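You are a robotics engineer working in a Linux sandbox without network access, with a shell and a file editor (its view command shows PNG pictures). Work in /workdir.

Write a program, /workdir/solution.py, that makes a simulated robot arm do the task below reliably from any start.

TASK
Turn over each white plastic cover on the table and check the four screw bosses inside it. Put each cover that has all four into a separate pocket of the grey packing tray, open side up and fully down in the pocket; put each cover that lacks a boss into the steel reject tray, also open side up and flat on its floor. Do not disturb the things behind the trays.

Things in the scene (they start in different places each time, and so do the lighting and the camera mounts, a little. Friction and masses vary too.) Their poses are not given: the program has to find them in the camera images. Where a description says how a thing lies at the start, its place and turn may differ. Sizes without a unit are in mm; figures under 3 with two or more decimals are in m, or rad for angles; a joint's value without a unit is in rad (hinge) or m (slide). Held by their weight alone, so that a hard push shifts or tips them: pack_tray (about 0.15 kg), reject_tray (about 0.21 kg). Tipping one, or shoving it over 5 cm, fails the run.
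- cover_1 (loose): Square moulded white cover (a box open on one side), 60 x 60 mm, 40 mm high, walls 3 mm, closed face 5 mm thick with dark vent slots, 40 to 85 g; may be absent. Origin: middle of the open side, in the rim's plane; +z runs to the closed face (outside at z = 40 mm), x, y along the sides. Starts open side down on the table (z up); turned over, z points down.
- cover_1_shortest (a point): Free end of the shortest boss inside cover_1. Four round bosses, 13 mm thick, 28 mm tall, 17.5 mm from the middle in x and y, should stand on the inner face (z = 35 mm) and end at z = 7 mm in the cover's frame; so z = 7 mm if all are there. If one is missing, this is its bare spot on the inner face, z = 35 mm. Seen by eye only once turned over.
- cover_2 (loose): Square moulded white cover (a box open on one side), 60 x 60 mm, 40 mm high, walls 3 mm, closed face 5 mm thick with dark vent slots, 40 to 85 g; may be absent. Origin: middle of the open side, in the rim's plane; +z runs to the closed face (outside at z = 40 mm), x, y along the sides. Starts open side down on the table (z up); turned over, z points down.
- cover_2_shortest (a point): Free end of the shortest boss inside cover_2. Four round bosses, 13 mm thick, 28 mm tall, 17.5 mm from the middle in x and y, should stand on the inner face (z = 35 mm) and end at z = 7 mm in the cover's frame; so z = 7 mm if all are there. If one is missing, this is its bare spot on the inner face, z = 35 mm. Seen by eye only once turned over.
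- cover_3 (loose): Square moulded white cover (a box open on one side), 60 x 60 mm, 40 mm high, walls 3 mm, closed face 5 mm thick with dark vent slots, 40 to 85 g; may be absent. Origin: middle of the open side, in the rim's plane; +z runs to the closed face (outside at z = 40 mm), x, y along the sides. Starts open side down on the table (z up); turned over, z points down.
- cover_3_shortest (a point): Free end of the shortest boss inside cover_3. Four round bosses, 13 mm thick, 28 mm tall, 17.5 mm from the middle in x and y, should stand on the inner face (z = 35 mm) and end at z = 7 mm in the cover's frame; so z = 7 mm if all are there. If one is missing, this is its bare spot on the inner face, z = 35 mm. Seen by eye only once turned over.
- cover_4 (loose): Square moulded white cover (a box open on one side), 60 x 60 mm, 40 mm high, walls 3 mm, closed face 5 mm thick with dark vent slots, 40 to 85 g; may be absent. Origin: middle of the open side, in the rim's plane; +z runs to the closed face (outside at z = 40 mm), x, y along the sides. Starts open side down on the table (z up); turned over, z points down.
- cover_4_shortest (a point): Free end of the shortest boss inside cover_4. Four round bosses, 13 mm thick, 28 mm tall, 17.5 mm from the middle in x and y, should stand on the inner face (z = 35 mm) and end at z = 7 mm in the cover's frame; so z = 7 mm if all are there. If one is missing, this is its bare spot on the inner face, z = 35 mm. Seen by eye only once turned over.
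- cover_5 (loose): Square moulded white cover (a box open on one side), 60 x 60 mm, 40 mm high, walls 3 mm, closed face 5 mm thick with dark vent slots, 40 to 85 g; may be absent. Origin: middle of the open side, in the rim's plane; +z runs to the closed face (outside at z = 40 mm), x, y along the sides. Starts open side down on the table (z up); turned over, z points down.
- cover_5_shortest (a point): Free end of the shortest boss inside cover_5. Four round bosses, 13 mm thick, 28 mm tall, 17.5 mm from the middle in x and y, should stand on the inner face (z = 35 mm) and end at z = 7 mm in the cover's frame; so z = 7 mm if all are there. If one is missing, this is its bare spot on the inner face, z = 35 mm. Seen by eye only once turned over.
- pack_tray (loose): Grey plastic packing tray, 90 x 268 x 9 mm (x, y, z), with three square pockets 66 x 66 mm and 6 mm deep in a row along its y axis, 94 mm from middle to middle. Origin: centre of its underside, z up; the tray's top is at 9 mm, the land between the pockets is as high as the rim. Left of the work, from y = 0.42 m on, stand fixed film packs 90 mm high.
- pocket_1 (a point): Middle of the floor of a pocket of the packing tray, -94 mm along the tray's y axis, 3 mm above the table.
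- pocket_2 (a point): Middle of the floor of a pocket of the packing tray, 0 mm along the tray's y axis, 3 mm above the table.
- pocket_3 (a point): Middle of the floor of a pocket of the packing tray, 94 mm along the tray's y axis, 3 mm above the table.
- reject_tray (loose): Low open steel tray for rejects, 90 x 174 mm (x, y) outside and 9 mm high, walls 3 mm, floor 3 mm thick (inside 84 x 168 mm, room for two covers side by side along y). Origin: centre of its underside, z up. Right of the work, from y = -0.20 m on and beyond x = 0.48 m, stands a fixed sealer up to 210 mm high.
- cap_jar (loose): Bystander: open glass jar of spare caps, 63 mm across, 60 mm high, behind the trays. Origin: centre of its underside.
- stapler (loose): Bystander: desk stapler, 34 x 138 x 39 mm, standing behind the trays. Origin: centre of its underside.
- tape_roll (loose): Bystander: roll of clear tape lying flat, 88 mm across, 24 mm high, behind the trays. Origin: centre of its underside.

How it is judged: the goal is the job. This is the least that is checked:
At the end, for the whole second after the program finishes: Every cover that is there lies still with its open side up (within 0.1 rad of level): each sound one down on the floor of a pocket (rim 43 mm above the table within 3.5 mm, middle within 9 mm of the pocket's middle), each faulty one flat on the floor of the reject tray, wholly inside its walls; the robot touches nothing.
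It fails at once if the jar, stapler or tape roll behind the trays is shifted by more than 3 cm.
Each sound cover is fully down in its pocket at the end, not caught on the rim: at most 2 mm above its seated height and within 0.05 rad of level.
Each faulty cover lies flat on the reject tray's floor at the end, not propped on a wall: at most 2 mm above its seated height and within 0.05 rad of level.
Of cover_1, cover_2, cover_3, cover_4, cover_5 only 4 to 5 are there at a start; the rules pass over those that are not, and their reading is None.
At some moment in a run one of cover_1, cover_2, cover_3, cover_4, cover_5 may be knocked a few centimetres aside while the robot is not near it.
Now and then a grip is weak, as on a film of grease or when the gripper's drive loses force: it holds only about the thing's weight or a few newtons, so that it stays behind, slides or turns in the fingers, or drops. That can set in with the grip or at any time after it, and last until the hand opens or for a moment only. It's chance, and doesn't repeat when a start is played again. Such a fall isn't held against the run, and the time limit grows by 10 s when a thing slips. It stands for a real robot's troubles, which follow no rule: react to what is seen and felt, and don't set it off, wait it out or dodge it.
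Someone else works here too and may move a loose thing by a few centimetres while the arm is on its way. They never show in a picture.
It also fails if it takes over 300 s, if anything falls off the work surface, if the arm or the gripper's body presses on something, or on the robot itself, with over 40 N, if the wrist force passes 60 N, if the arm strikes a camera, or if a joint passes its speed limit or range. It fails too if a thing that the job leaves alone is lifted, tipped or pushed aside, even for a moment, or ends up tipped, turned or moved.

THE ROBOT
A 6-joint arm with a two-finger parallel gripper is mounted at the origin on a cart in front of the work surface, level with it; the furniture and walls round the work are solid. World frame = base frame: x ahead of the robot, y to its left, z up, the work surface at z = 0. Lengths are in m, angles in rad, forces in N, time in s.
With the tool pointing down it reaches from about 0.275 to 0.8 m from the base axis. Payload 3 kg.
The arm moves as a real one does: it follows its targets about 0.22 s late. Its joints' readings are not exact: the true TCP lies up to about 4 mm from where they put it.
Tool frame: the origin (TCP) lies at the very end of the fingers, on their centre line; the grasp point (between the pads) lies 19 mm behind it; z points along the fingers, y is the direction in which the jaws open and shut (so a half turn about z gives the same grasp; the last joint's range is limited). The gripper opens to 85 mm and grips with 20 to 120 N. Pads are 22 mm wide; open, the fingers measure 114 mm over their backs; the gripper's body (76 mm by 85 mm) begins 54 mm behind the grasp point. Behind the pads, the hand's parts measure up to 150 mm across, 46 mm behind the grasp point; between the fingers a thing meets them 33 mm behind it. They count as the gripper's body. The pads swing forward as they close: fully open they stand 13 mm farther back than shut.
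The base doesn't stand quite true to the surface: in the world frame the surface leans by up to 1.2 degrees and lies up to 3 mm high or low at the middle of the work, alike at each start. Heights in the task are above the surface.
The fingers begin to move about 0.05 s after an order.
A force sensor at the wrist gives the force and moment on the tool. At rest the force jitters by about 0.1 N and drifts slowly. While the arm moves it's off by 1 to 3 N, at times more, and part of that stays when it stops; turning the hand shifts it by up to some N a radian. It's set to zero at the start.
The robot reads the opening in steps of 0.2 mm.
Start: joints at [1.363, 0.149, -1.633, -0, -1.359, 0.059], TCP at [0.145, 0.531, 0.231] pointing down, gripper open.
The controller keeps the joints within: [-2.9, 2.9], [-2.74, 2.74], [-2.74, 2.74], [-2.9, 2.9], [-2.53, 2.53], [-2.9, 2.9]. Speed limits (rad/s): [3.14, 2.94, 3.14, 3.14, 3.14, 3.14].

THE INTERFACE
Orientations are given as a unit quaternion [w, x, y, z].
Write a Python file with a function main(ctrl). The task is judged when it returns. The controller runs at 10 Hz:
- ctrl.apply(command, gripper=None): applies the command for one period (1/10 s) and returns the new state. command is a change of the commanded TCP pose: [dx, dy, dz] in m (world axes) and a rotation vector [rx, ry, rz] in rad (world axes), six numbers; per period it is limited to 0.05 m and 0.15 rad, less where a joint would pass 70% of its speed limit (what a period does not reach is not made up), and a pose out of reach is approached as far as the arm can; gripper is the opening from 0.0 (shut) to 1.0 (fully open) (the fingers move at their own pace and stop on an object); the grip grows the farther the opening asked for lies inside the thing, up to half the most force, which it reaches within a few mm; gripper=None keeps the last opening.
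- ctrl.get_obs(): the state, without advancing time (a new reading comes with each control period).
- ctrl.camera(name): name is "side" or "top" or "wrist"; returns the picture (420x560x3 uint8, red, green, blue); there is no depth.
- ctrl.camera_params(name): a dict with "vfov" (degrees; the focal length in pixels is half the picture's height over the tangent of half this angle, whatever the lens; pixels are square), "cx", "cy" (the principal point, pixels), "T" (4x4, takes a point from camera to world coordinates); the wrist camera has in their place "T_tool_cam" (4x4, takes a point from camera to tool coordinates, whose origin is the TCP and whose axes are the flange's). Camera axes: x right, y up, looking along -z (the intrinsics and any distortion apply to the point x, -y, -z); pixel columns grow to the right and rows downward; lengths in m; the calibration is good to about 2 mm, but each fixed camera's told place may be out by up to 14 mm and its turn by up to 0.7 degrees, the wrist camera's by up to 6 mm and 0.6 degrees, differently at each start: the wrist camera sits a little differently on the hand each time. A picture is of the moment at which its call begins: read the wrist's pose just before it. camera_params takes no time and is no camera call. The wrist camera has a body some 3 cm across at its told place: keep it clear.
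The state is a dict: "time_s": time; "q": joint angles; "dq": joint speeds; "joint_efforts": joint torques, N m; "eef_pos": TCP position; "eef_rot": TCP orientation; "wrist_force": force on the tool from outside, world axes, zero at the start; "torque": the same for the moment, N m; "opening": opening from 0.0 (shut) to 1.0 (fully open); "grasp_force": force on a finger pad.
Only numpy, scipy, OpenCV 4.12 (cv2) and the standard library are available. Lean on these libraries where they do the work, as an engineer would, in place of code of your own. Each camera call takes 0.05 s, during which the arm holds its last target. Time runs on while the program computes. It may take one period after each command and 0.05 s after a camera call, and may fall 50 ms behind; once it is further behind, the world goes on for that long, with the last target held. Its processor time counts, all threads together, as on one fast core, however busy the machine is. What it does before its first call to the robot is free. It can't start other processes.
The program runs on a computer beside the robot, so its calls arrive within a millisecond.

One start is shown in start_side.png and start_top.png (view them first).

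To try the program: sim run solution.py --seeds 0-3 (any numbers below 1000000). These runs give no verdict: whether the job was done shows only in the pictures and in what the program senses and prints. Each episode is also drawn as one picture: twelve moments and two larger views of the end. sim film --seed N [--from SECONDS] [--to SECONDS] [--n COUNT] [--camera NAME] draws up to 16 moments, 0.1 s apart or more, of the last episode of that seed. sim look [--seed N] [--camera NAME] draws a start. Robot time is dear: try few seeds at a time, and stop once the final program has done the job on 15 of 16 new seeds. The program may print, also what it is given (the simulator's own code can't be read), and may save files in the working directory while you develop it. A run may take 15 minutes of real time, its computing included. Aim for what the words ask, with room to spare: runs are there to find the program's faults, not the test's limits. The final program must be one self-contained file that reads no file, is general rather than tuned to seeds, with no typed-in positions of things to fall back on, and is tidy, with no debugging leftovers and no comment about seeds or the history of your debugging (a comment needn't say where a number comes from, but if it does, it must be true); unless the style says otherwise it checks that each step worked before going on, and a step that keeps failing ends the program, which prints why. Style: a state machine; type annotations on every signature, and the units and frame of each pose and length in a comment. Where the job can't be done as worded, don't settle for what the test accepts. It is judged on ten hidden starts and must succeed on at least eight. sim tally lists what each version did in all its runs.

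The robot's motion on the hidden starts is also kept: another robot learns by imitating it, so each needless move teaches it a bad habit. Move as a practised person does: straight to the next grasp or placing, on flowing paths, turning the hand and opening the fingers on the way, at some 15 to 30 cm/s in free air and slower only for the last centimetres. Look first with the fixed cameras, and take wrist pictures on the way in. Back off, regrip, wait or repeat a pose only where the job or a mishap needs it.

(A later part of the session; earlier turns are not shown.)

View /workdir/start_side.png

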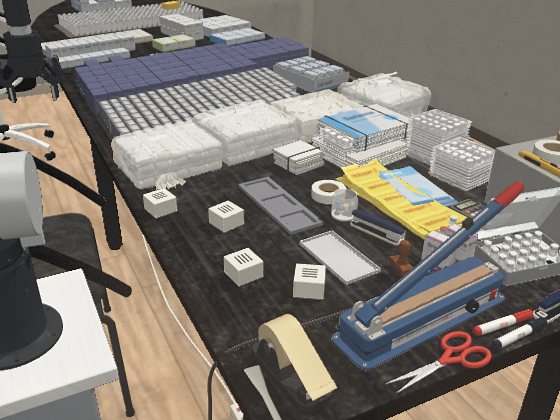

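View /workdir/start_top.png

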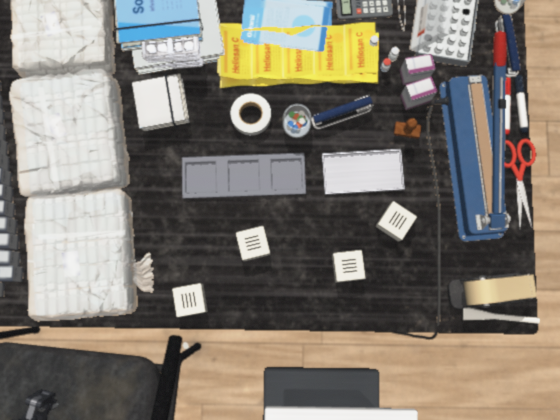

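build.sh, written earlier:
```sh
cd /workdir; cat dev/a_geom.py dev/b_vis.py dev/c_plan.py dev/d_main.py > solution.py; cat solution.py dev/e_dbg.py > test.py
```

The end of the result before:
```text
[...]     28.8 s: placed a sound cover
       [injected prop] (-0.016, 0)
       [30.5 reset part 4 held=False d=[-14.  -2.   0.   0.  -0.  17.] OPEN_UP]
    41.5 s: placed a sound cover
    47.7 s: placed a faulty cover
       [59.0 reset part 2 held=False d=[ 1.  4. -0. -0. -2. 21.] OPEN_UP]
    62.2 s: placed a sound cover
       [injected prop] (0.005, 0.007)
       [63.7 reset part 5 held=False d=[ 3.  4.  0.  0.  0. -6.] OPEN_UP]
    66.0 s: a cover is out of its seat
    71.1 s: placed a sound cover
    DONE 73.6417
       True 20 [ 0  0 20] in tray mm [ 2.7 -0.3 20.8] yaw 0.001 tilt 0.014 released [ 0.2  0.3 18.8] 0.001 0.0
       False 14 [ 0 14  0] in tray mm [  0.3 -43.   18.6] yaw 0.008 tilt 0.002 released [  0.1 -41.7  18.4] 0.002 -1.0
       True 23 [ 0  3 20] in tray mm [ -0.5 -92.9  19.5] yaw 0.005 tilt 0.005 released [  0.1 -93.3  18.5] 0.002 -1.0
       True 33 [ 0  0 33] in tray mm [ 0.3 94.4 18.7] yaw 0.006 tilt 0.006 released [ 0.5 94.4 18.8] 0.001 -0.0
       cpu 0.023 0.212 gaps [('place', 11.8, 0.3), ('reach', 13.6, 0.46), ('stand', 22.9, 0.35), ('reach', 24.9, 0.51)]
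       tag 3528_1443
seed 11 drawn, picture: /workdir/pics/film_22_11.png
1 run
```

```bash
cd /workdir && cat dev/build.sh && : > dev/inject.txt && cat dev/a_geom.py dev/b_vis.py
```

```bash
cd /workdir && cat dev/c_plan.py
```

```bash
cd /workdir && head -c 28000 dev/d_main.py
```

```bash
cd /workdir && tail -c +28001 dev/d_main.py; cat dev/e_dbg.py; sim tally
```

```text
cd /workdir; cat dev/a_geom.py dev/b_vis.py dev/c_plan.py dev/d_main.py > solution.py; cat solution.py dev/e_dbg.py > test.py
"""Turn the covers over, check their four bosses, and sort them into the packing and reject trays.

Each cover takes two quarter turns. The hand grips it leaning one way, leans the other way and stands
it on its side, swings back round it (the wrist camera now looks into it), grips again and turns it
the rest of the way while carrying it to its tray.

Units: m, rad, N and s; image quantities are in pixels and grey levels (0 to 255).
Frames:
  table  the base frame levelled to the work surface (z = 0 on it); used unless another is named
  base   the robot's world frame
  tool   origin at the TCP, z along the fingers, y along the jaws, the camera on the +x side
  thing  origin in the middle of a thing's bounding box, axes as in the task
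A Pose is a 4 x 4 transform. A Hand is (x, y, z, azimuth, lean, roll): the grasp point in the table
frame, the compass direction of the camera's side of the hand, how far the hand leans that way, and how
far the jaws are off level.
"""
from __future__ import annotations

import itertools
from dataclasses import dataclass, field
from enum import Enum, auto
from typing import Any, Callable

import cv2
import numpy as np
from scipy.interpolate import BSpline
from scipy.linalg import block_diag
from scipy.signal import find_peaks
from scipy.spatial.transform import Rotation

Array = np.ndarray
Pose = np.ndarray
Hand = np.ndarray
Box = tuple[Pose, Array]  # pose of the middle (table frame), half sizes (m)

# Things: half sizes and places in m, thing frame.
COVER_HALF = np.array([0.030, 0.030, 0.020])
PACK_HALF = np.array([0.045, 0.134, 0.0045])
REJECT_HALF = np.array([0.045, 0.087, 0.0045])
POCKET_HALF = 0.033
POCKET_Y = (-0.094, 0.0, 0.094)
REJECT_INSIDE = np.array([0.042, 0.084])
REJECT_Y = (-0.042, 0.042, -0.049, 0.049)  # two seats, then the same two closer to the end walls
TRAY_FLOOR, TRAY_RIM = 0.003, 0.006        # floor above the table, rim above the floor
SQUARE = np.array([[1, 1], [1, -1], [-1, -1], [-1, 1]])
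BOSS_ENDS = np.c_[0.0175 * SQUARE, np.full(4, -0.013)]
BOX_POINTS = np.array(list(itertools.product((-1, 0, 1), repeat=3)))  # times the half sizes

# Where loose things are looked for, and where a cover may be stood: (x, y) ranges in m, table frame.
WORK_AREA = ((0.30, 0.72), (-0.20, 0.42))
STAND_AREA = ((0.38, 0.59), (-0.12, 0.37))
# Room kept free of the hand: x range, y range and height in m, table frame.
KEEP_OUT = (((0.28, 1.1), (0.42, 0.9), 0.09),     # film packs
            ((0.48, 1.1), (-0.7, -0.20), 0.21),   # sealer
            ((0.28, 0.48), (-0.7, -0.22), 0.12),  # tape dispenser
            ((0.80, 1.1), (-0.7, 0.9), 0.12))     # stock at the back
BYSTANDERS = ((0.70, 1.1), (-0.7, 0.9), 0.06)

# Arm: offset of each joint from the one before (m), its axis, and the TCP's distance from the last.
LINKS = np.array([[0, 0, 0], [0, 0, 0.283], [0, 0, 0.3768], [0, 0.0181, 0.5043], [0, 0, 0], [0, -0.0504, 0]])
AXES = np.array([[0, 0, 1], [0, 1, 0], [0, -1, 0], [0, 0, 1], [0, -1, 0], [0, 0, 1]], float)
TOOL_LENGTH = 0.3186
# Joint ranges used (rad): inside the controller's, and clear of the straight wrist.
JOINT_LOW = np.array([-1.5, -1.0, -2.45, -2.6, -2.35, -2.7])
JOINT_HIGH = np.array([2.0, 1.6, -0.50, 2.6, -0.50, 2.7])

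# Gripper, m.
STROKE = 0.085
OPEN_WIDTH = 0.078
SHUT_WIDTH = 0.050    # asked for to grip a cover
HELD_WIDTH = (0.057, 0.064)  # read while a cover is held
GRASP_DEPTH = 0.019   # grasp point behind the TCP
GRIP_OFFSET = 0.010   # grasp point above a cover's middle, and towards the side the hand leans to
UP = np.eye(6)[2]  # a Hand step of 1 m upward


# ---------------------------------------------------------------- geometry and kinematics

def make_pose(position: Any = (0, 0, 0), rotvec: Any = (0, 0, 0)) -> Pose:
    """Pose from a position (m) and a rotation vector (rad)."""
    pose = np.eye(4)
    pose[:3, :3] = cv2.Rodrigues(np.array(rotvec, float))[0]
    pose[:3, 3] = position
    return pose


def turns(axis: str, angles: Array) -> Array:
    """Rotation matrices about one axis by each of the angles (rad)."""
    return Rotation.from_euler(axis, np.reshape(angles, (-1, 1))).as_matrix()


def transform(pose: Pose, points: Array) -> Array:
    """Points (m) taken from a pose's own frame to its parent's; several poses give several sets."""
    return points @ np.swapaxes(pose[..., :3, :3], -1, -2) + pose[..., None, :3, 3]


def nudge(pose: Pose, twist: Array) -> Pose:
    """The pose shifted (m) and turned about its own origin (rad), both in its parent's axes."""
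    moved = make_pose(pose[:3, 3] + twist[:3], twist[3:])
    moved[:3, :3] = moved[:3, :3] @ pose[:3, :3]
    return moved


def twist_between(start: Pose, end: Pose) -> Array:
    """The twist (m, rad) that nudges one pose to the other."""
    turn = Rotation.from_matrix(end[:3, :3] @ start[:3, :3].T)
    return np.concatenate([end[:3, 3] - start[:3, 3], turn.as_rotvec()])


def wrap(angle: Any) -> Any:
    """An angle (rad) brought within half a turn of zero."""
    return (angle + np.pi) % (2 * np.pi) - np.pi


def heading(pose: Pose, axis: int = 0) -> float:
    """Compass direction (rad) of one of a pose's axes in its parent frame."""
    return float(np.arctan2(pose[1, axis], pose[0, axis]))


def tool_poses(hands: Hand) -> Pose:
    """Tool poses (table frame) of one or more Hands."""
    flat = hands.reshape(-1, 6)
    poses = np.tile(np.eye(4), (len(flat), 1, 1))
    poses[:, :3, :3] = turns("z", flat[:, 3]) @ turns("x", flat[:, 5]) @ turns("y", flat[:, 4]) * [1, -1, -1]
    poses[:, :3, 3] = flat[:, :3] + GRASP_DEPTH * poses[:, :3, 2]
    return poses.reshape(hands.shape[:-1] + (4, 4))


def hands_of(tools: Pose) -> Hand:
    """The Hands of one or more tool poses (table frame)."""
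    point = tools[..., :3, 3] - GRASP_DEPTH * tools[..., :3, 2]
    azimuth = np.arctan2(tools[..., 0, 1], -tools[..., 1, 1])
    bearing = np.arctan2(point[..., 1], point[..., 0])
    lean = np.arctan2(-tools[..., 2, 0], -tools[..., 2, 2])
    roll = np.arcsin(np.clip(-tools[..., 2, 1], -1, 1))
    return np.concatenate([point, np.stack([bearing + wrap(azimuth - bearing), lean, roll], -1)], -1)


def link_poses(joints: Array) -> list[Pose]:
    """Poses (base frame) of the six links and the tool at these joint angles (rad)."""
    steps = [make_pose(link, axis * angle) for link, axis, angle in zip(LINKS, AXES, joints)]
    return list(itertools.accumulate(steps + [make_pose((0, 0, TOOL_LENGTH), (0, 0, np.pi))], np.matmul))


def joint_angles(tools: Pose) -> Array:
    """Elbow-up joint angles (rad) for tool poses (base frame), iterating on the wrist's offset."""
    upper, fore, side = LINKS[2, 2], LINKS[3, 2], LINKS[3, 1]
    wrist_axis = np.zeros((len(tools), 3))
    for _ in range(5):
        x, y, z = (tools[:, :3, 3] - TOOL_LENGTH * tools[:, :3, 2] - LINKS[5, 1] * wrist_axis - LINKS[1]).T
        reach = np.sqrt(np.maximum(x ** 2 + y ** 2 - side ** 2, 1e-9))
        q1 = np.arctan2(y, x) - np.arctan2(side, reach)
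        elbow = np.arccos(np.clip((reach ** 2 + z ** 2 - upper ** 2 - fore ** 2) / (2 * upper * fore), -1, 1))
        q2 = np.arctan2(reach, z) - np.arctan2(fore * np.sin(elbow), upper + fore * np.cos(elbow))
        forearm = turns("z", q1) @ turns("y", q2 + elbow)
        wrist = forearm.transpose(0, 2, 1) @ tools[:, :3, :3]
        q4 = np.arctan2(wrist[:, 1, 2], wrist[:, 0, 2])
        wrist_axis = (forearm @ turns("z", q4))[:, :, 1]
    q5 = -np.arccos(np.clip(wrist[:, 2, 2], -1, 1))
    return np.c_[q1, q2, -elbow, q4, q5, np.arctan2(-wrist[:, 2, 1], wrist[:, 2, 0])]


def reachable(hands: Hand, leeway: float = 0.0) -> Array:
    """Which of the Hands the arm can take, if its joints may pass the ranges used by this much (rad)."""
    joints = joint_angles(tool_poses(hands))
    unwound = np.abs(hands[:, 3] - np.arctan2(hands[:, 1], hands[:, 0])) < JOINT_HIGH[5]
    return unwound & ((joints > JOINT_LOW - leeway) & (joints < JOINT_HIGH + leeway)).all(axis=1)


def pad_setback(width: float) -> float:
    """How far (m) the fingertips stand behind the TCP at this opening (m)."""
    return 0.013 * (width / STROKE) ** 2.5


def hand_points(width: float) -> Array:
    """Points (m, tool frame) on the outside of the hand, camera and wrist at this opening (m)."""
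    jaw, tip = width / 2, -pad_setback(width)
    finger = [(0.011, jaw, tip), (0.011, jaw + 0.009, tip), (0.011, jaw, tip - 0.018),
              (0.012, jaw + 0.015, tip - 0.022), (0.019, jaw + 0.015, -0.046), (0.014, jaw + 0.024, -0.055),
              (0.014, jaw + 0.033, -0.065), (0.014, jaw + 0.033, -0.090), (0.020, jaw, -0.052)]
    points = [(sx * x, sy * y, z) for x, y, z in finger for sx in (-1, 0, 1) for sy in (-1, 1)]
    points += itertools.product((-0.038, 0.038), np.linspace(-0.043, 0.043, 5), (-0.073, -0.095, -0.12, -0.16))
    points += itertools.product((0.056, 0.092), (-0.030, -0.010, 0.010), (-0.126, -0.160))
    ring = np.linspace(0, 2 * np.pi, 10, endpoint=False)
    for radius, z in ((0.05, -0.20), (0.08, -0.25), (0.11, -0.32)):
        points += [(radius * np.cos(a), radius * np.sin(a), z) for a in ring]
    return np.array(points)


def span_box(frame: Pose, low: Any, high: Any) -> Box:
    """The box between two corners (m) given in a frame."""
    return frame @ make_pose(np.add(low, high) / 2), np.abs(np.subtract(high, low)) / 2


def robot_boxes(links: list[Pose], width: float) -> list[Box]:
    """Boxes round the parts of the robot that can hide things; links in the table frame, width in m."""
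    tool, jaw, tip = links[6], width / 2, -pad_setback(width)
    boxes = [span_box(links[1], (-0.08, -0.16, 0), (0.08, 0.16, 0.45)),
             span_box(links[2], (-0.08, -0.11, -0.08), (0.08, 0.13, 0.57)),
             span_box(tool, (-0.04, -0.045, -0.105), (0.04, 0.045, -0.20)),
             span_box(tool, (-0.06, -0.06, -0.17), (0.10, 0.06, -0.39))]
    for side in (-1, 1):
        boxes.append(span_box(tool, (-0.012, side * (jaw - 0.0005), tip), (0.012, side * (jaw + 0.012), -0.06)))
        boxes.append(span_box(tool, (-0.020, side * (jaw - 0.008), tip - 0.04), (0.020, side * 0.08, -0.11)))
    return boxes


class Lying(Enum):
    CLOSED_UP = auto()
    ON_SIDE = auto()
    OPEN_UP = auto()


def lying_of(pose: Pose) -> Lying:
    """How a cover with this pose (table frame) lies."""
    return Lying.CLOSED_UP if pose[2, 2] > 0.7 else Lying.OPEN_UP if pose[2, 2] < -0.7 else Lying.ON_SIDE


def resting_pose(lying: Lying, x: float, y: float, yaw: float, floor: float = 0.0) -> Pose:
    """Pose (table frame) of a cover on a floor this high (m); on its side it opens towards the yaw (rad)."""
    height, pitch = {Lying.CLOSED_UP: (COVER_HALF[2], 0.0), Lying.ON_SIDE: (COVER_HALF[0], -np.pi / 2),
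                     Lying.OPEN_UP: (COVER_HALF[2], np.pi)}[lying]
    return make_pose((x, y, floor + height), (0, 0, yaw)) @ make_pose(rotvec=(0, pitch, 0))


# ---------------------------------------------------------------- vision

DARK = 80.0       # grey level below which a pixel may be bare table
EDGE_BIAS = 0.35  # pixels by which a bright thing's edge is seen inside its true place
FAINT_VENTS, CLEAR_VENTS = 0.04, 0.2  # see vent_contrast
HOLE_WORTH, CREASE_WORTH = 12, 1.5    # outline points that a screw hole, or a crease point, counts for
# Grid (m, cover frame) sampled round a boss end, the part of it searched, and a ring on the boss's face.
HOLE_PATCH = 0.0006 * np.mgrid[-15:16, -15:16, :1][:, :, :, 0].transpose(1, 2, 0)
HOLE_WINDOW = np.abs(HOLE_PATCH).max(axis=2) < 0.005
HOLE_RING = cv2.circle(np.zeros((15, 15), np.uint8), (7, 7), 7, 1)
# Points (m, cover frame) between the bosses where the walls meet the inner face, and the lines' directions.
CREASE_TANGENTS = np.repeat([[1.0, 0, 0], [0, 1, 0], [-1, 0, 0], [0, -1, 0]], 7, axis=0)
CREASES = (np.cross(CREASE_TANGENTS, [0, 0, 0.027]) + [0, 0, 0.015]
           + CREASE_TANGENTS * np.tile(np.linspace(-0.009, 0.009, 7), 4)[:, None])


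@dataclass
class View:
    """A picture with the estimated pose of its camera and what hides things in it (table frame)."""
    name: str
    grey: Array
    focal: float   # pixels
    centre: Array  # pixels
    joints: Array  # rad, as read
    width: float   # m, gripper opening
    time: float    # s
    pose: Pose = field(default_factory=lambda: np.eye(4))
    links: list[Pose] = field(default_factory=list)
    blockers: list[Box] = field(default_factory=list)

    def project(self, points: Array) -> Array:
        """Pixels of points (m, table frame); those behind the camera fall far outside."""
        local = (points - self.pose[:3, 3]) @ self.pose[:3, :3]
        return self.centre + local[..., :2] * (self.focal, -self.focal) / np.maximum(-local[..., 2:], 1e-4)

    def on_plane(self, pixels: Array, height: float) -> Array:
        """Points (m, table frame) seen at these pixels on the level plane at this height (m)."""
        rays = np.c_[(pixels - self.centre) * [1, -1] / self.focal, -np.ones(len(pixels))] @ self.pose[:3, :3].T
        return self.pose[:3, 3] + rays * (height - self.pose[2, 3]) / rays[:, 2:]

    def eye_in(self, pose: Pose) -> Array:
        """The camera's place (m) in the frame of a pose given in the table frame."""
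        return (self.pose[:3, 3] - pose[:3, 3]) @ pose[:3, :3]

    def scale_at(self, pose: Pose) -> float:
        """Pixels per m at a pose (table frame)."""
        return self.focal / float(np.linalg.norm(self.eye_in(pose)))

    def sample(self, pixels: Array, image: Array | None = None) -> Array:
        """Values of the picture, or of an image made from it, at rows of pixels; NaN outside it."""
        return cv2.remap(self.grey if image is None else image, pixels.astype(np.float32), None,
                         cv2.INTER_LINEAR, borderValue=np.nan)

    def shows(self, points: Array) -> Array:
        """Which points (m, table frame) are in the picture with no blocker in front of them."""
        pixels = self.project(points)
        inside = ((pixels > 4) & (pixels < np.array(self.grey.shape[::-1]) - 5)).all(axis=1)
        to_box = np.linalg.inv(np.array([pose for pose, _ in self.blockers]))
        halves = np.array([half for _, half in self.blockers])[:, None]
        eye = transform(to_box, self.pose[None, :3, 3])
        rays = transform(to_box, points) - eye + 1e-12
        near, far = (-halves - eye) / rays, (halves - eye) / rays
        enter, leave = np.minimum(near, far).max(axis=2), np.maximum(near, far).min(axis=2)
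        return inside & ~((enter < leave) & (enter > 0) & (enter < 1)).any(axis=0)


@dataclass
class Fit:
    """A thing matched to a picture."""
    pose: Pose          # table frame
    information: Array  # 6 x 6, on a twist (m, rad) of that pose
    shown: float = 0.0    # share of the outline that is in view
    support: float = 0.0  # share of the outline and screw holes in view that is found where it should be
< truncated lines 300-613 >
...rad)."""
        return [self.base.pose @ link for link in link_poses(joints + self.joint_errors)]

    def aim(self, view: View, thing: Thing | None = None) -> None:
        """Give a view its camera pose and the boxes that may hide the thing."""
        view.links = self.links(view.joints)
        view.pose = (view.links[6] if view.name == "wrist" else self.base.pose) @ self.mounts[view.name].pose
        view.blockers = robot_boxes(view.links, view.width) + [
            (self.parent(view, cover) @ cover.pose, cover.half + 0.002)
            for cover in self.covers if cover is not thing and (cover.held or not cover.missed)]

    @staticmethod
    def parent(view: View, thing: Thing) -> Pose:
        """The thing's parent frame, in the table frame, when the picture was taken."""
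        return view.links[6] if thing.held else np.eye(4)

    def predict(self, view: View, thing: Thing) -> tuple[Pose, Array, Array]:
        """A thing's pose (table frame), its covariance against the camera, and that with the filter's rows."""
        pose = self.parent(view, thing) @ thing.pose
        point, on_wrist = pose[:3, 3], view.name == "wrist"
        rows = np.zeros((6, len(self.covariance)))
        rows[:, thing.index] = self.twist_map(self.parent(view, thing), point, point)
        rows[:, self.mounts[view.name].index] = -self.twist_map(
            view.links[6] if on_wrist else self.base.pose, view.pose[:3, 3], point)
        if not thing.held:
            rows[:, self.base.index] = -self.twist_map(np.eye(4), self.base.pose[:3, 3], point)
        if on_wrist and not thing.held:
            for j, (link, axis) in enumerate(zip(view.links, AXES)):
                rows[:, j] = -self.twist_map(link, link[:3, 3], point)[:, 3:] @ axis
        cross = self.covariance @ rows.T
        return pose, rows @ cross + np.diag((PICTURE_NOISE * (0.4 if thing.held else 1.0)) ** 2), cross

    def absorb(self, view: View, thing: Thing, fit: Fit) -> None:
        """Update the filter with a fit made from its own prediction."""
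        prior, spread, cross = self.predict(view, thing)
        change = cross @ np.linalg.solve(spread, twist_between(prior, fit.pose))
        shrink = cross @ fit.information @ np.linalg.solve(np.eye(6) + spread @ fit.information, cross.T)
        self.covariance -= (shrink + shrink.T) / 2
        self.joint_errors += change[:6]
        for part in self.parts:
            part.pose = nudge(part.pose, change[part.index])
        thing.missed = 0
        if view.name == "wrist":
            thing.seen_at = view.time
            if fit.holes >= 2 and len(bosses_in_view(view, fit.pose)) == 4 and view.scale_at(fit.pose) > 1200:
                thing.boss_counts.append(fit.holes + fit.stray_holes)

    def observe(self, view: View, wanted: tuple[Thing, ...] = ()) -> None:
        """Update everything that a picture shows, the wanted things first and most carefully."""
        for thing in sorted(self.trays + self.covers, key=lambda thing: thing not in wanted):
            if view.name == "wrist" or not (thing.held or thing.boss_counts):
                self.track(view, thing, thing in wanted)

    def track(self, view: View, thing: Thing, wanted: bool) -> None:
        """Follow one thing in one picture; if it is not quite where it should be, look for it nearby."""
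        self.aim(view, thing)
        prior, spread, _ = self.predict(view, thing)
        if view.name == "wrist" and view.scale_at(prior) < 700:
            return
        slack = 3 * np.sqrt(np.diag(spread)[:2].max())
        fit = fit_thing(view, thing.half, prior, spread, prior, min(slack, 0.008))
        if fit.shown < (0.35 if is_cover(thing.half) else 0.15) and fit.holes < 2:
            return
        self.loosen(thing, CREEP_HELD if thing.held else CREEP_PROPPED if thing.askew else CREEP)
        if is_cover(thing.half) and view.name == "wrist" and self.lies_other_way(view, thing, fit):
            thing.pose = thing.pose @ END_OVER_END
            return
        wrong = not fit.holes and (fit.hollow > 0.12 or fit.support < 0.35)
        doubtful = slack > 0.012 or (fit.holes < 2 and fit.support < (0.8 if wanted else 0.55))
        if (wrong or doubtful) and fit.shown > (0.3 if wanted else 0.5 if thing.missed < 3 else 0.8):
            if self.search(view, thing, self.nearby(view, thing, prior) + [prior], fit.support + 0.15):
                return
        if wrong:
            thing.missed += fit.shown > 0.5
            return
        surprising = self.surprising(view, thing, fit)
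        may_be_tilted = fit.support < 0.9 and (thing.askew if thing.held else fit.holes >= 2)
        if fit.shown > 0.5 and (surprising or may_be_tilted):
            fresh = self.fit_afresh(view, thing, fit.pose)
            if fresh.support > max(0.75, fit.support + (-0.02 if surprising else 0.08)):
                self.adopt(view, thing, fresh)
                return
        if not surprising and (fit.support > (0.75 if slack > 0.012 else 0.55) or fit.holes >= 3):
            self.absorb(view, thing, fit)

    def lies_other_way(self, view: View, cover: Thing, fit: Fit) -> bool:
        """Whether a cover shows vents where its opening should be, or screw holes where its vents should."""
        if fit.holes or fit.hollow > 0.12:
            return False
        vents = vent_contrast(view, fit.pose)
        if view.eye_in(fit.pose)[2] < 0:
            return vents > CLEAR_VENTS and self.fit_afresh(view, cover, fit.pose @ END_OVER_END).support > 0.7
        return vents < CLEAR_VENTS and self.fit_afresh(view, cover, fit.pose @ END_OVER_END).holes >= 2

    def nearby(self, view: View, thing: Thing, guess: Pose) -> list[Pose]:
        """Likely poses (table frame) of a thing that has been pushed from a guess, or has slipped in the hand."""
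        if thing.held:
            found = sweep(view, thing.half, guess, view.links[6][:3, [2, 0, 1]], 0.044, 0.14 * np.arange(-9, 10), [])
        elif is_cover(thing.half):
            found = sweep(view, thing.half, guess, np.eye(3), 0.06, 0.14 * np.arange(-4, 5), self.other_covers(thing))
        else:
            found = sweep(view, thing.half, guess, np.eye(3), 0.06, 0.05 * np.arange(-6, 7), [])
        return [pose for _, pose in found]

    def search(self, view: View, thing: Thing, starts: list[Pose], to_beat: float) -> bool:
        """Fit a thing afresh from each start (table frame) and adopt the best, if its support is enough."""
        fits = [self.fit_afresh(view, thing, start) for start in starts]
        best = max((fit for fit in fits if self.plausible(view, thing, fit)), key=lambda fit: fit.support, default=None)
        if best is None or best.support < max(to_beat, 0.7):
            return False
        self.adopt(view, thing, best)
        return True

    def other_covers(self, cover: Thing) -> list[Array]:
        """Middles (m, table frame) of the other covers whose places are known."""
        return [other.pose[:3, 3] for other in self.covers if not (other is cover or other.held or other.missed)]

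    def fit_afresh(self, view: View, thing: Thing, start: Pose) -> Fit:
        """Fit a thing near a pose (table frame) whatever the filter says: flat, unless it is clearly propped."""
        axes, fits = self.twist_map(self.parent(view, thing), np.zeros(3), np.zeros(3)), []
        start, sigmas = self.fresh_priors(view, thing, start)
        for sigma in sigmas:
            spread = axes @ np.diag(sigma ** 2) @ axes.T + np.diag(4 * PICTURE_NOISE ** 2)
            fits.append(fit_thing(view, thing.half, start, spread, start, 0.005))
            fits[-1].sigma = sigma
        flat, free = fits[0], fits[-1]
        overhangs = not any(self.within_walls(free.pose, tray, -0.0005) for tray in self.trays)
        lead = 0.02 if thing.askew else 0.08 if free.shown > 0.7 else 0.2
        return free if overhangs and free.support > flat.support + lead else flat

    def fresh_priors(self, view: View, thing: Thing, pose: Pose) -> tuple[Pose, list[Array]]:
        """How a thing would rest near a pose (table frame), and the sigmas (parent's axes) that may apply."""
        if thing.held:
            return view.links[6] @ centred_in_jaws(np.linalg.inv(view.links[6]) @ pose), [SLIPPED]
        if not is_cover(thing.half):
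            return make_pose((*pose[:2, 3], thing.half[2]), (0, 0, heading(pose))), [FLAT]
        points = transform(pose, BOX_POINTS * COVER_HALF)
        on_tray = any((np.abs(transform(np.linalg.inv(tray.pose), points)[:, :2]) < tray.half[:2]).all(axis=1).any()
                      for tray in self.trays)
        return (levelled(pose, TRAY_FLOOR), [FLAT, PROPPED]) if on_tray else (levelled(pose, 0.0), [FLAT])

    def plausible(self, view: View, thing: Thing, fit: Fit) -> bool:
        """Whether a fit can be trusted as a thing's new place: a loose cover must show its vents or holes."""
        if fit.shown < 0.4 or fit.hollow > 0.08:
            return False
        if not is_cover(thing.half):
            return True
        if not thing.held and any(np.linalg.norm(place - fit.pose[:3, 3]) < 0.038 for place in self.other_covers(thing)):
            return False
        if fit.holes >= 2:
            return True
        vents = vent_contrast(view, fit.pose)
        if view.eye_in(fit.pose)[2] > 0 and not np.isnan(vents):
            return vents > FAINT_VENTS
        return not vents > CLEAR_VENTS and fit.support > 0.85 and fit.shown > 0.6

    def surprising(self, view: View, thing: Thing, fit: Fit) -> bool:
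        """Whether a fit lies farther from the filter's prediction than the filter can explain."""
        prior, spread, _ = self.predict(view, thing)
        change = twist_between(prior, fit.pose)
        return bool(change @ np.linalg.solve(spread, change) > SURPRISE)

    def adopt(self, view: View, thing: Thing, fresh: Fit) -> None:
        """Take a thing to be where a fresh fit has it, and to have moved if need be."""
        if self.surprising(view, thing, fresh):
            change = twist_between(self.predict(view, thing)[0], fresh.pose)
            slight = np.abs(change[:3]).max() < 0.006 and np.abs(change[3:]).max() < 0.05
            if slight and not (thing.held or thing.askew or fresh.sigma is PROPPED):
                self.loosen(thing, np.abs(change) * [1, 1, 0, 0, 0, 1])
            else:
                self.restart(view, thing, fresh)
        prior, spread, _ = self.predict(view, thing)
        self.absorb(view, thing, fit_thing(view, thing.half, prior, spread, fresh.pose, 0.0))

    def restart(self, view: View, thing: Thing, fresh: Fit) -> None:
        """Start a thing's estimate again at a fresh fit; the covers in a tray go with it."""
        start = self.fresh_priors(view, thing, fresh.pose)[0]
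        for cover in self.covers if thing in self.trays else ():
            if self.is_in(cover, thing):
                self.reset(cover, start @ np.linalg.inv(thing.pose) @ cover.pose, RELEASED * [3, 3, 1, 1, 1, 2])
        self.reset(thing, np.linalg.inv(self.parent(view, thing)) @ start, fresh.sigma)
        thing.askew = fresh.sigma is not FLAT

    def find_again(self, view: View, cover: Thing) -> bool:
        """Look widely for a lost cover, however it may lie; True if found."""
        self.aim(view, cover)
        ring = np.linspace(0, 2 * np.pi, 6, endpoint=False)
        tiles = cover.pose[:2, 3] + np.r_[[[0, 0]], 0.1 * np.c_[np.cos(ring), np.sin(ring)]]
        starts = []
        for lying in Lying:
            angles = np.arange(0, np.pi if lying is Lying.ON_SIDE else np.pi / 2, np.pi / 18)
            for x, y in tiles:
                guess = resting_pose(lying, x, y, 0)
                for score, pose in sweep(view, cover.half, guess, np.eye(3), 0.06, angles, self.other_covers(cover))[:1]:
                    if score > 0.25:
                        starts += [pose, pose @ END_OVER_END] if lying is Lying.ON_SIDE else [pose]
        return self.search(view, cover, starts, 0.0)

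    def discover(self, view: View) -> None:
        """Add the trays, and any covers lying closed side up, that the top camera shows and are not known."""
        self.aim(view)
        if not self.trays:
            found = [(half, bright_rectangles(view, half)) for half in (PACK_HALF, REJECT_HALF)]
            for half, poses in found if all(poses for _, poses in found) else ():
                self.trays.append(self.add(Thing, poses[0], FLAT))
                self.trays[-1].half = half
        for pose in bright_rectangles(view, COVER_HALF):
            known = any(np.linalg.norm(cover.pose[:2, 3] - pose[:2, 3]) < 0.05 for cover in self.covers)
            if not known and len(self.covers) < 5 and vent_contrast(view, pose) > FAINT_VENTS:
                self.covers.append(self.add(Thing, pose, FLAT))

    def within_walls(self, pose: Pose, tray: Thing, tolerance: float) -> bool:
        """Whether a cover (table frame) has its closed face within a pocket's or the reject tray's walls (m)."""
        feet = transform(np.linalg.inv(tray.pose) @ pose, np.c_[SQUARE, np.ones(4)] * COVER_HALF)[:, :2]
        if tray is self.trays[0]:
            return any(np.abs(feet - (0, y)).max() < POCKET_HALF + tolerance for y in POCKET_Y)
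        return bool((np.abs(feet) < REJECT_INSIDE + tolerance).all())

    def is_in(self, cover: Thing, tray: Thing) -> bool:
        """Whether a cover lies open side up and flat on the floor of a pocket or of the reject tray."""
        flat = cover.pose[2, 2] < -np.cos(0.04) and cover.pose[2, 3] < COVER_HALF[2] + TRAY_FLOOR + 0.003
        return not cover.held and flat and self.within_walls(cover.pose, tray, 0.0025)

    def tray_for(self, cover: Thing) -> Thing:
        """The tray in which an inspected cover belongs."""
        return self.trays[0 if cover.sound else 1]

    def unfinished(self) -> list[Thing]:
        """Covers that are not in their trays, and any reject that takes up the room of both seats."""
        left = [cover for cover in self.covers if cover.sound is None or not self.is_in(cover, self.tray_for(cover))]
        rejects = [cover for cover in self.covers if cover not in left and not cover.sound]
        if any(not cover.sound for cover in left) and len(rejects) == 1:
            if abs((np.linalg.inv(self.trays[1].pose) @ rejects[0].pose)[1, 3]) < 0.024:
                return rejects
        return left


def centred_in_jaws(in_tool: Pose) -> Pose:
    """A cover's pose (tool frame) once the jaws have closed: they centre it, but friction keeps it askew."""
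    return nudge(in_tool, np.array([0, -in_tool[1, 3], 0, 0, 0, 0]))


def levelled(pose: Pose, floor: float) -> Pose:
    """A cover's pose (table frame) once it has settled flat on a floor this high (m)."""
    axis = np.abs(pose[2, :3]).argmax()
    upward = pose[:3, axis] * np.sign(pose[2, axis])
    turn = np.cross(upward, [0, 0, 1]) / np.sinc(np.arccos(min(upward[2], 1.0)) / np.pi)
    return nudge(pose, np.r_[0, 0, floor + COVER_HALF[axis] - pose[2, 3], turn])
```

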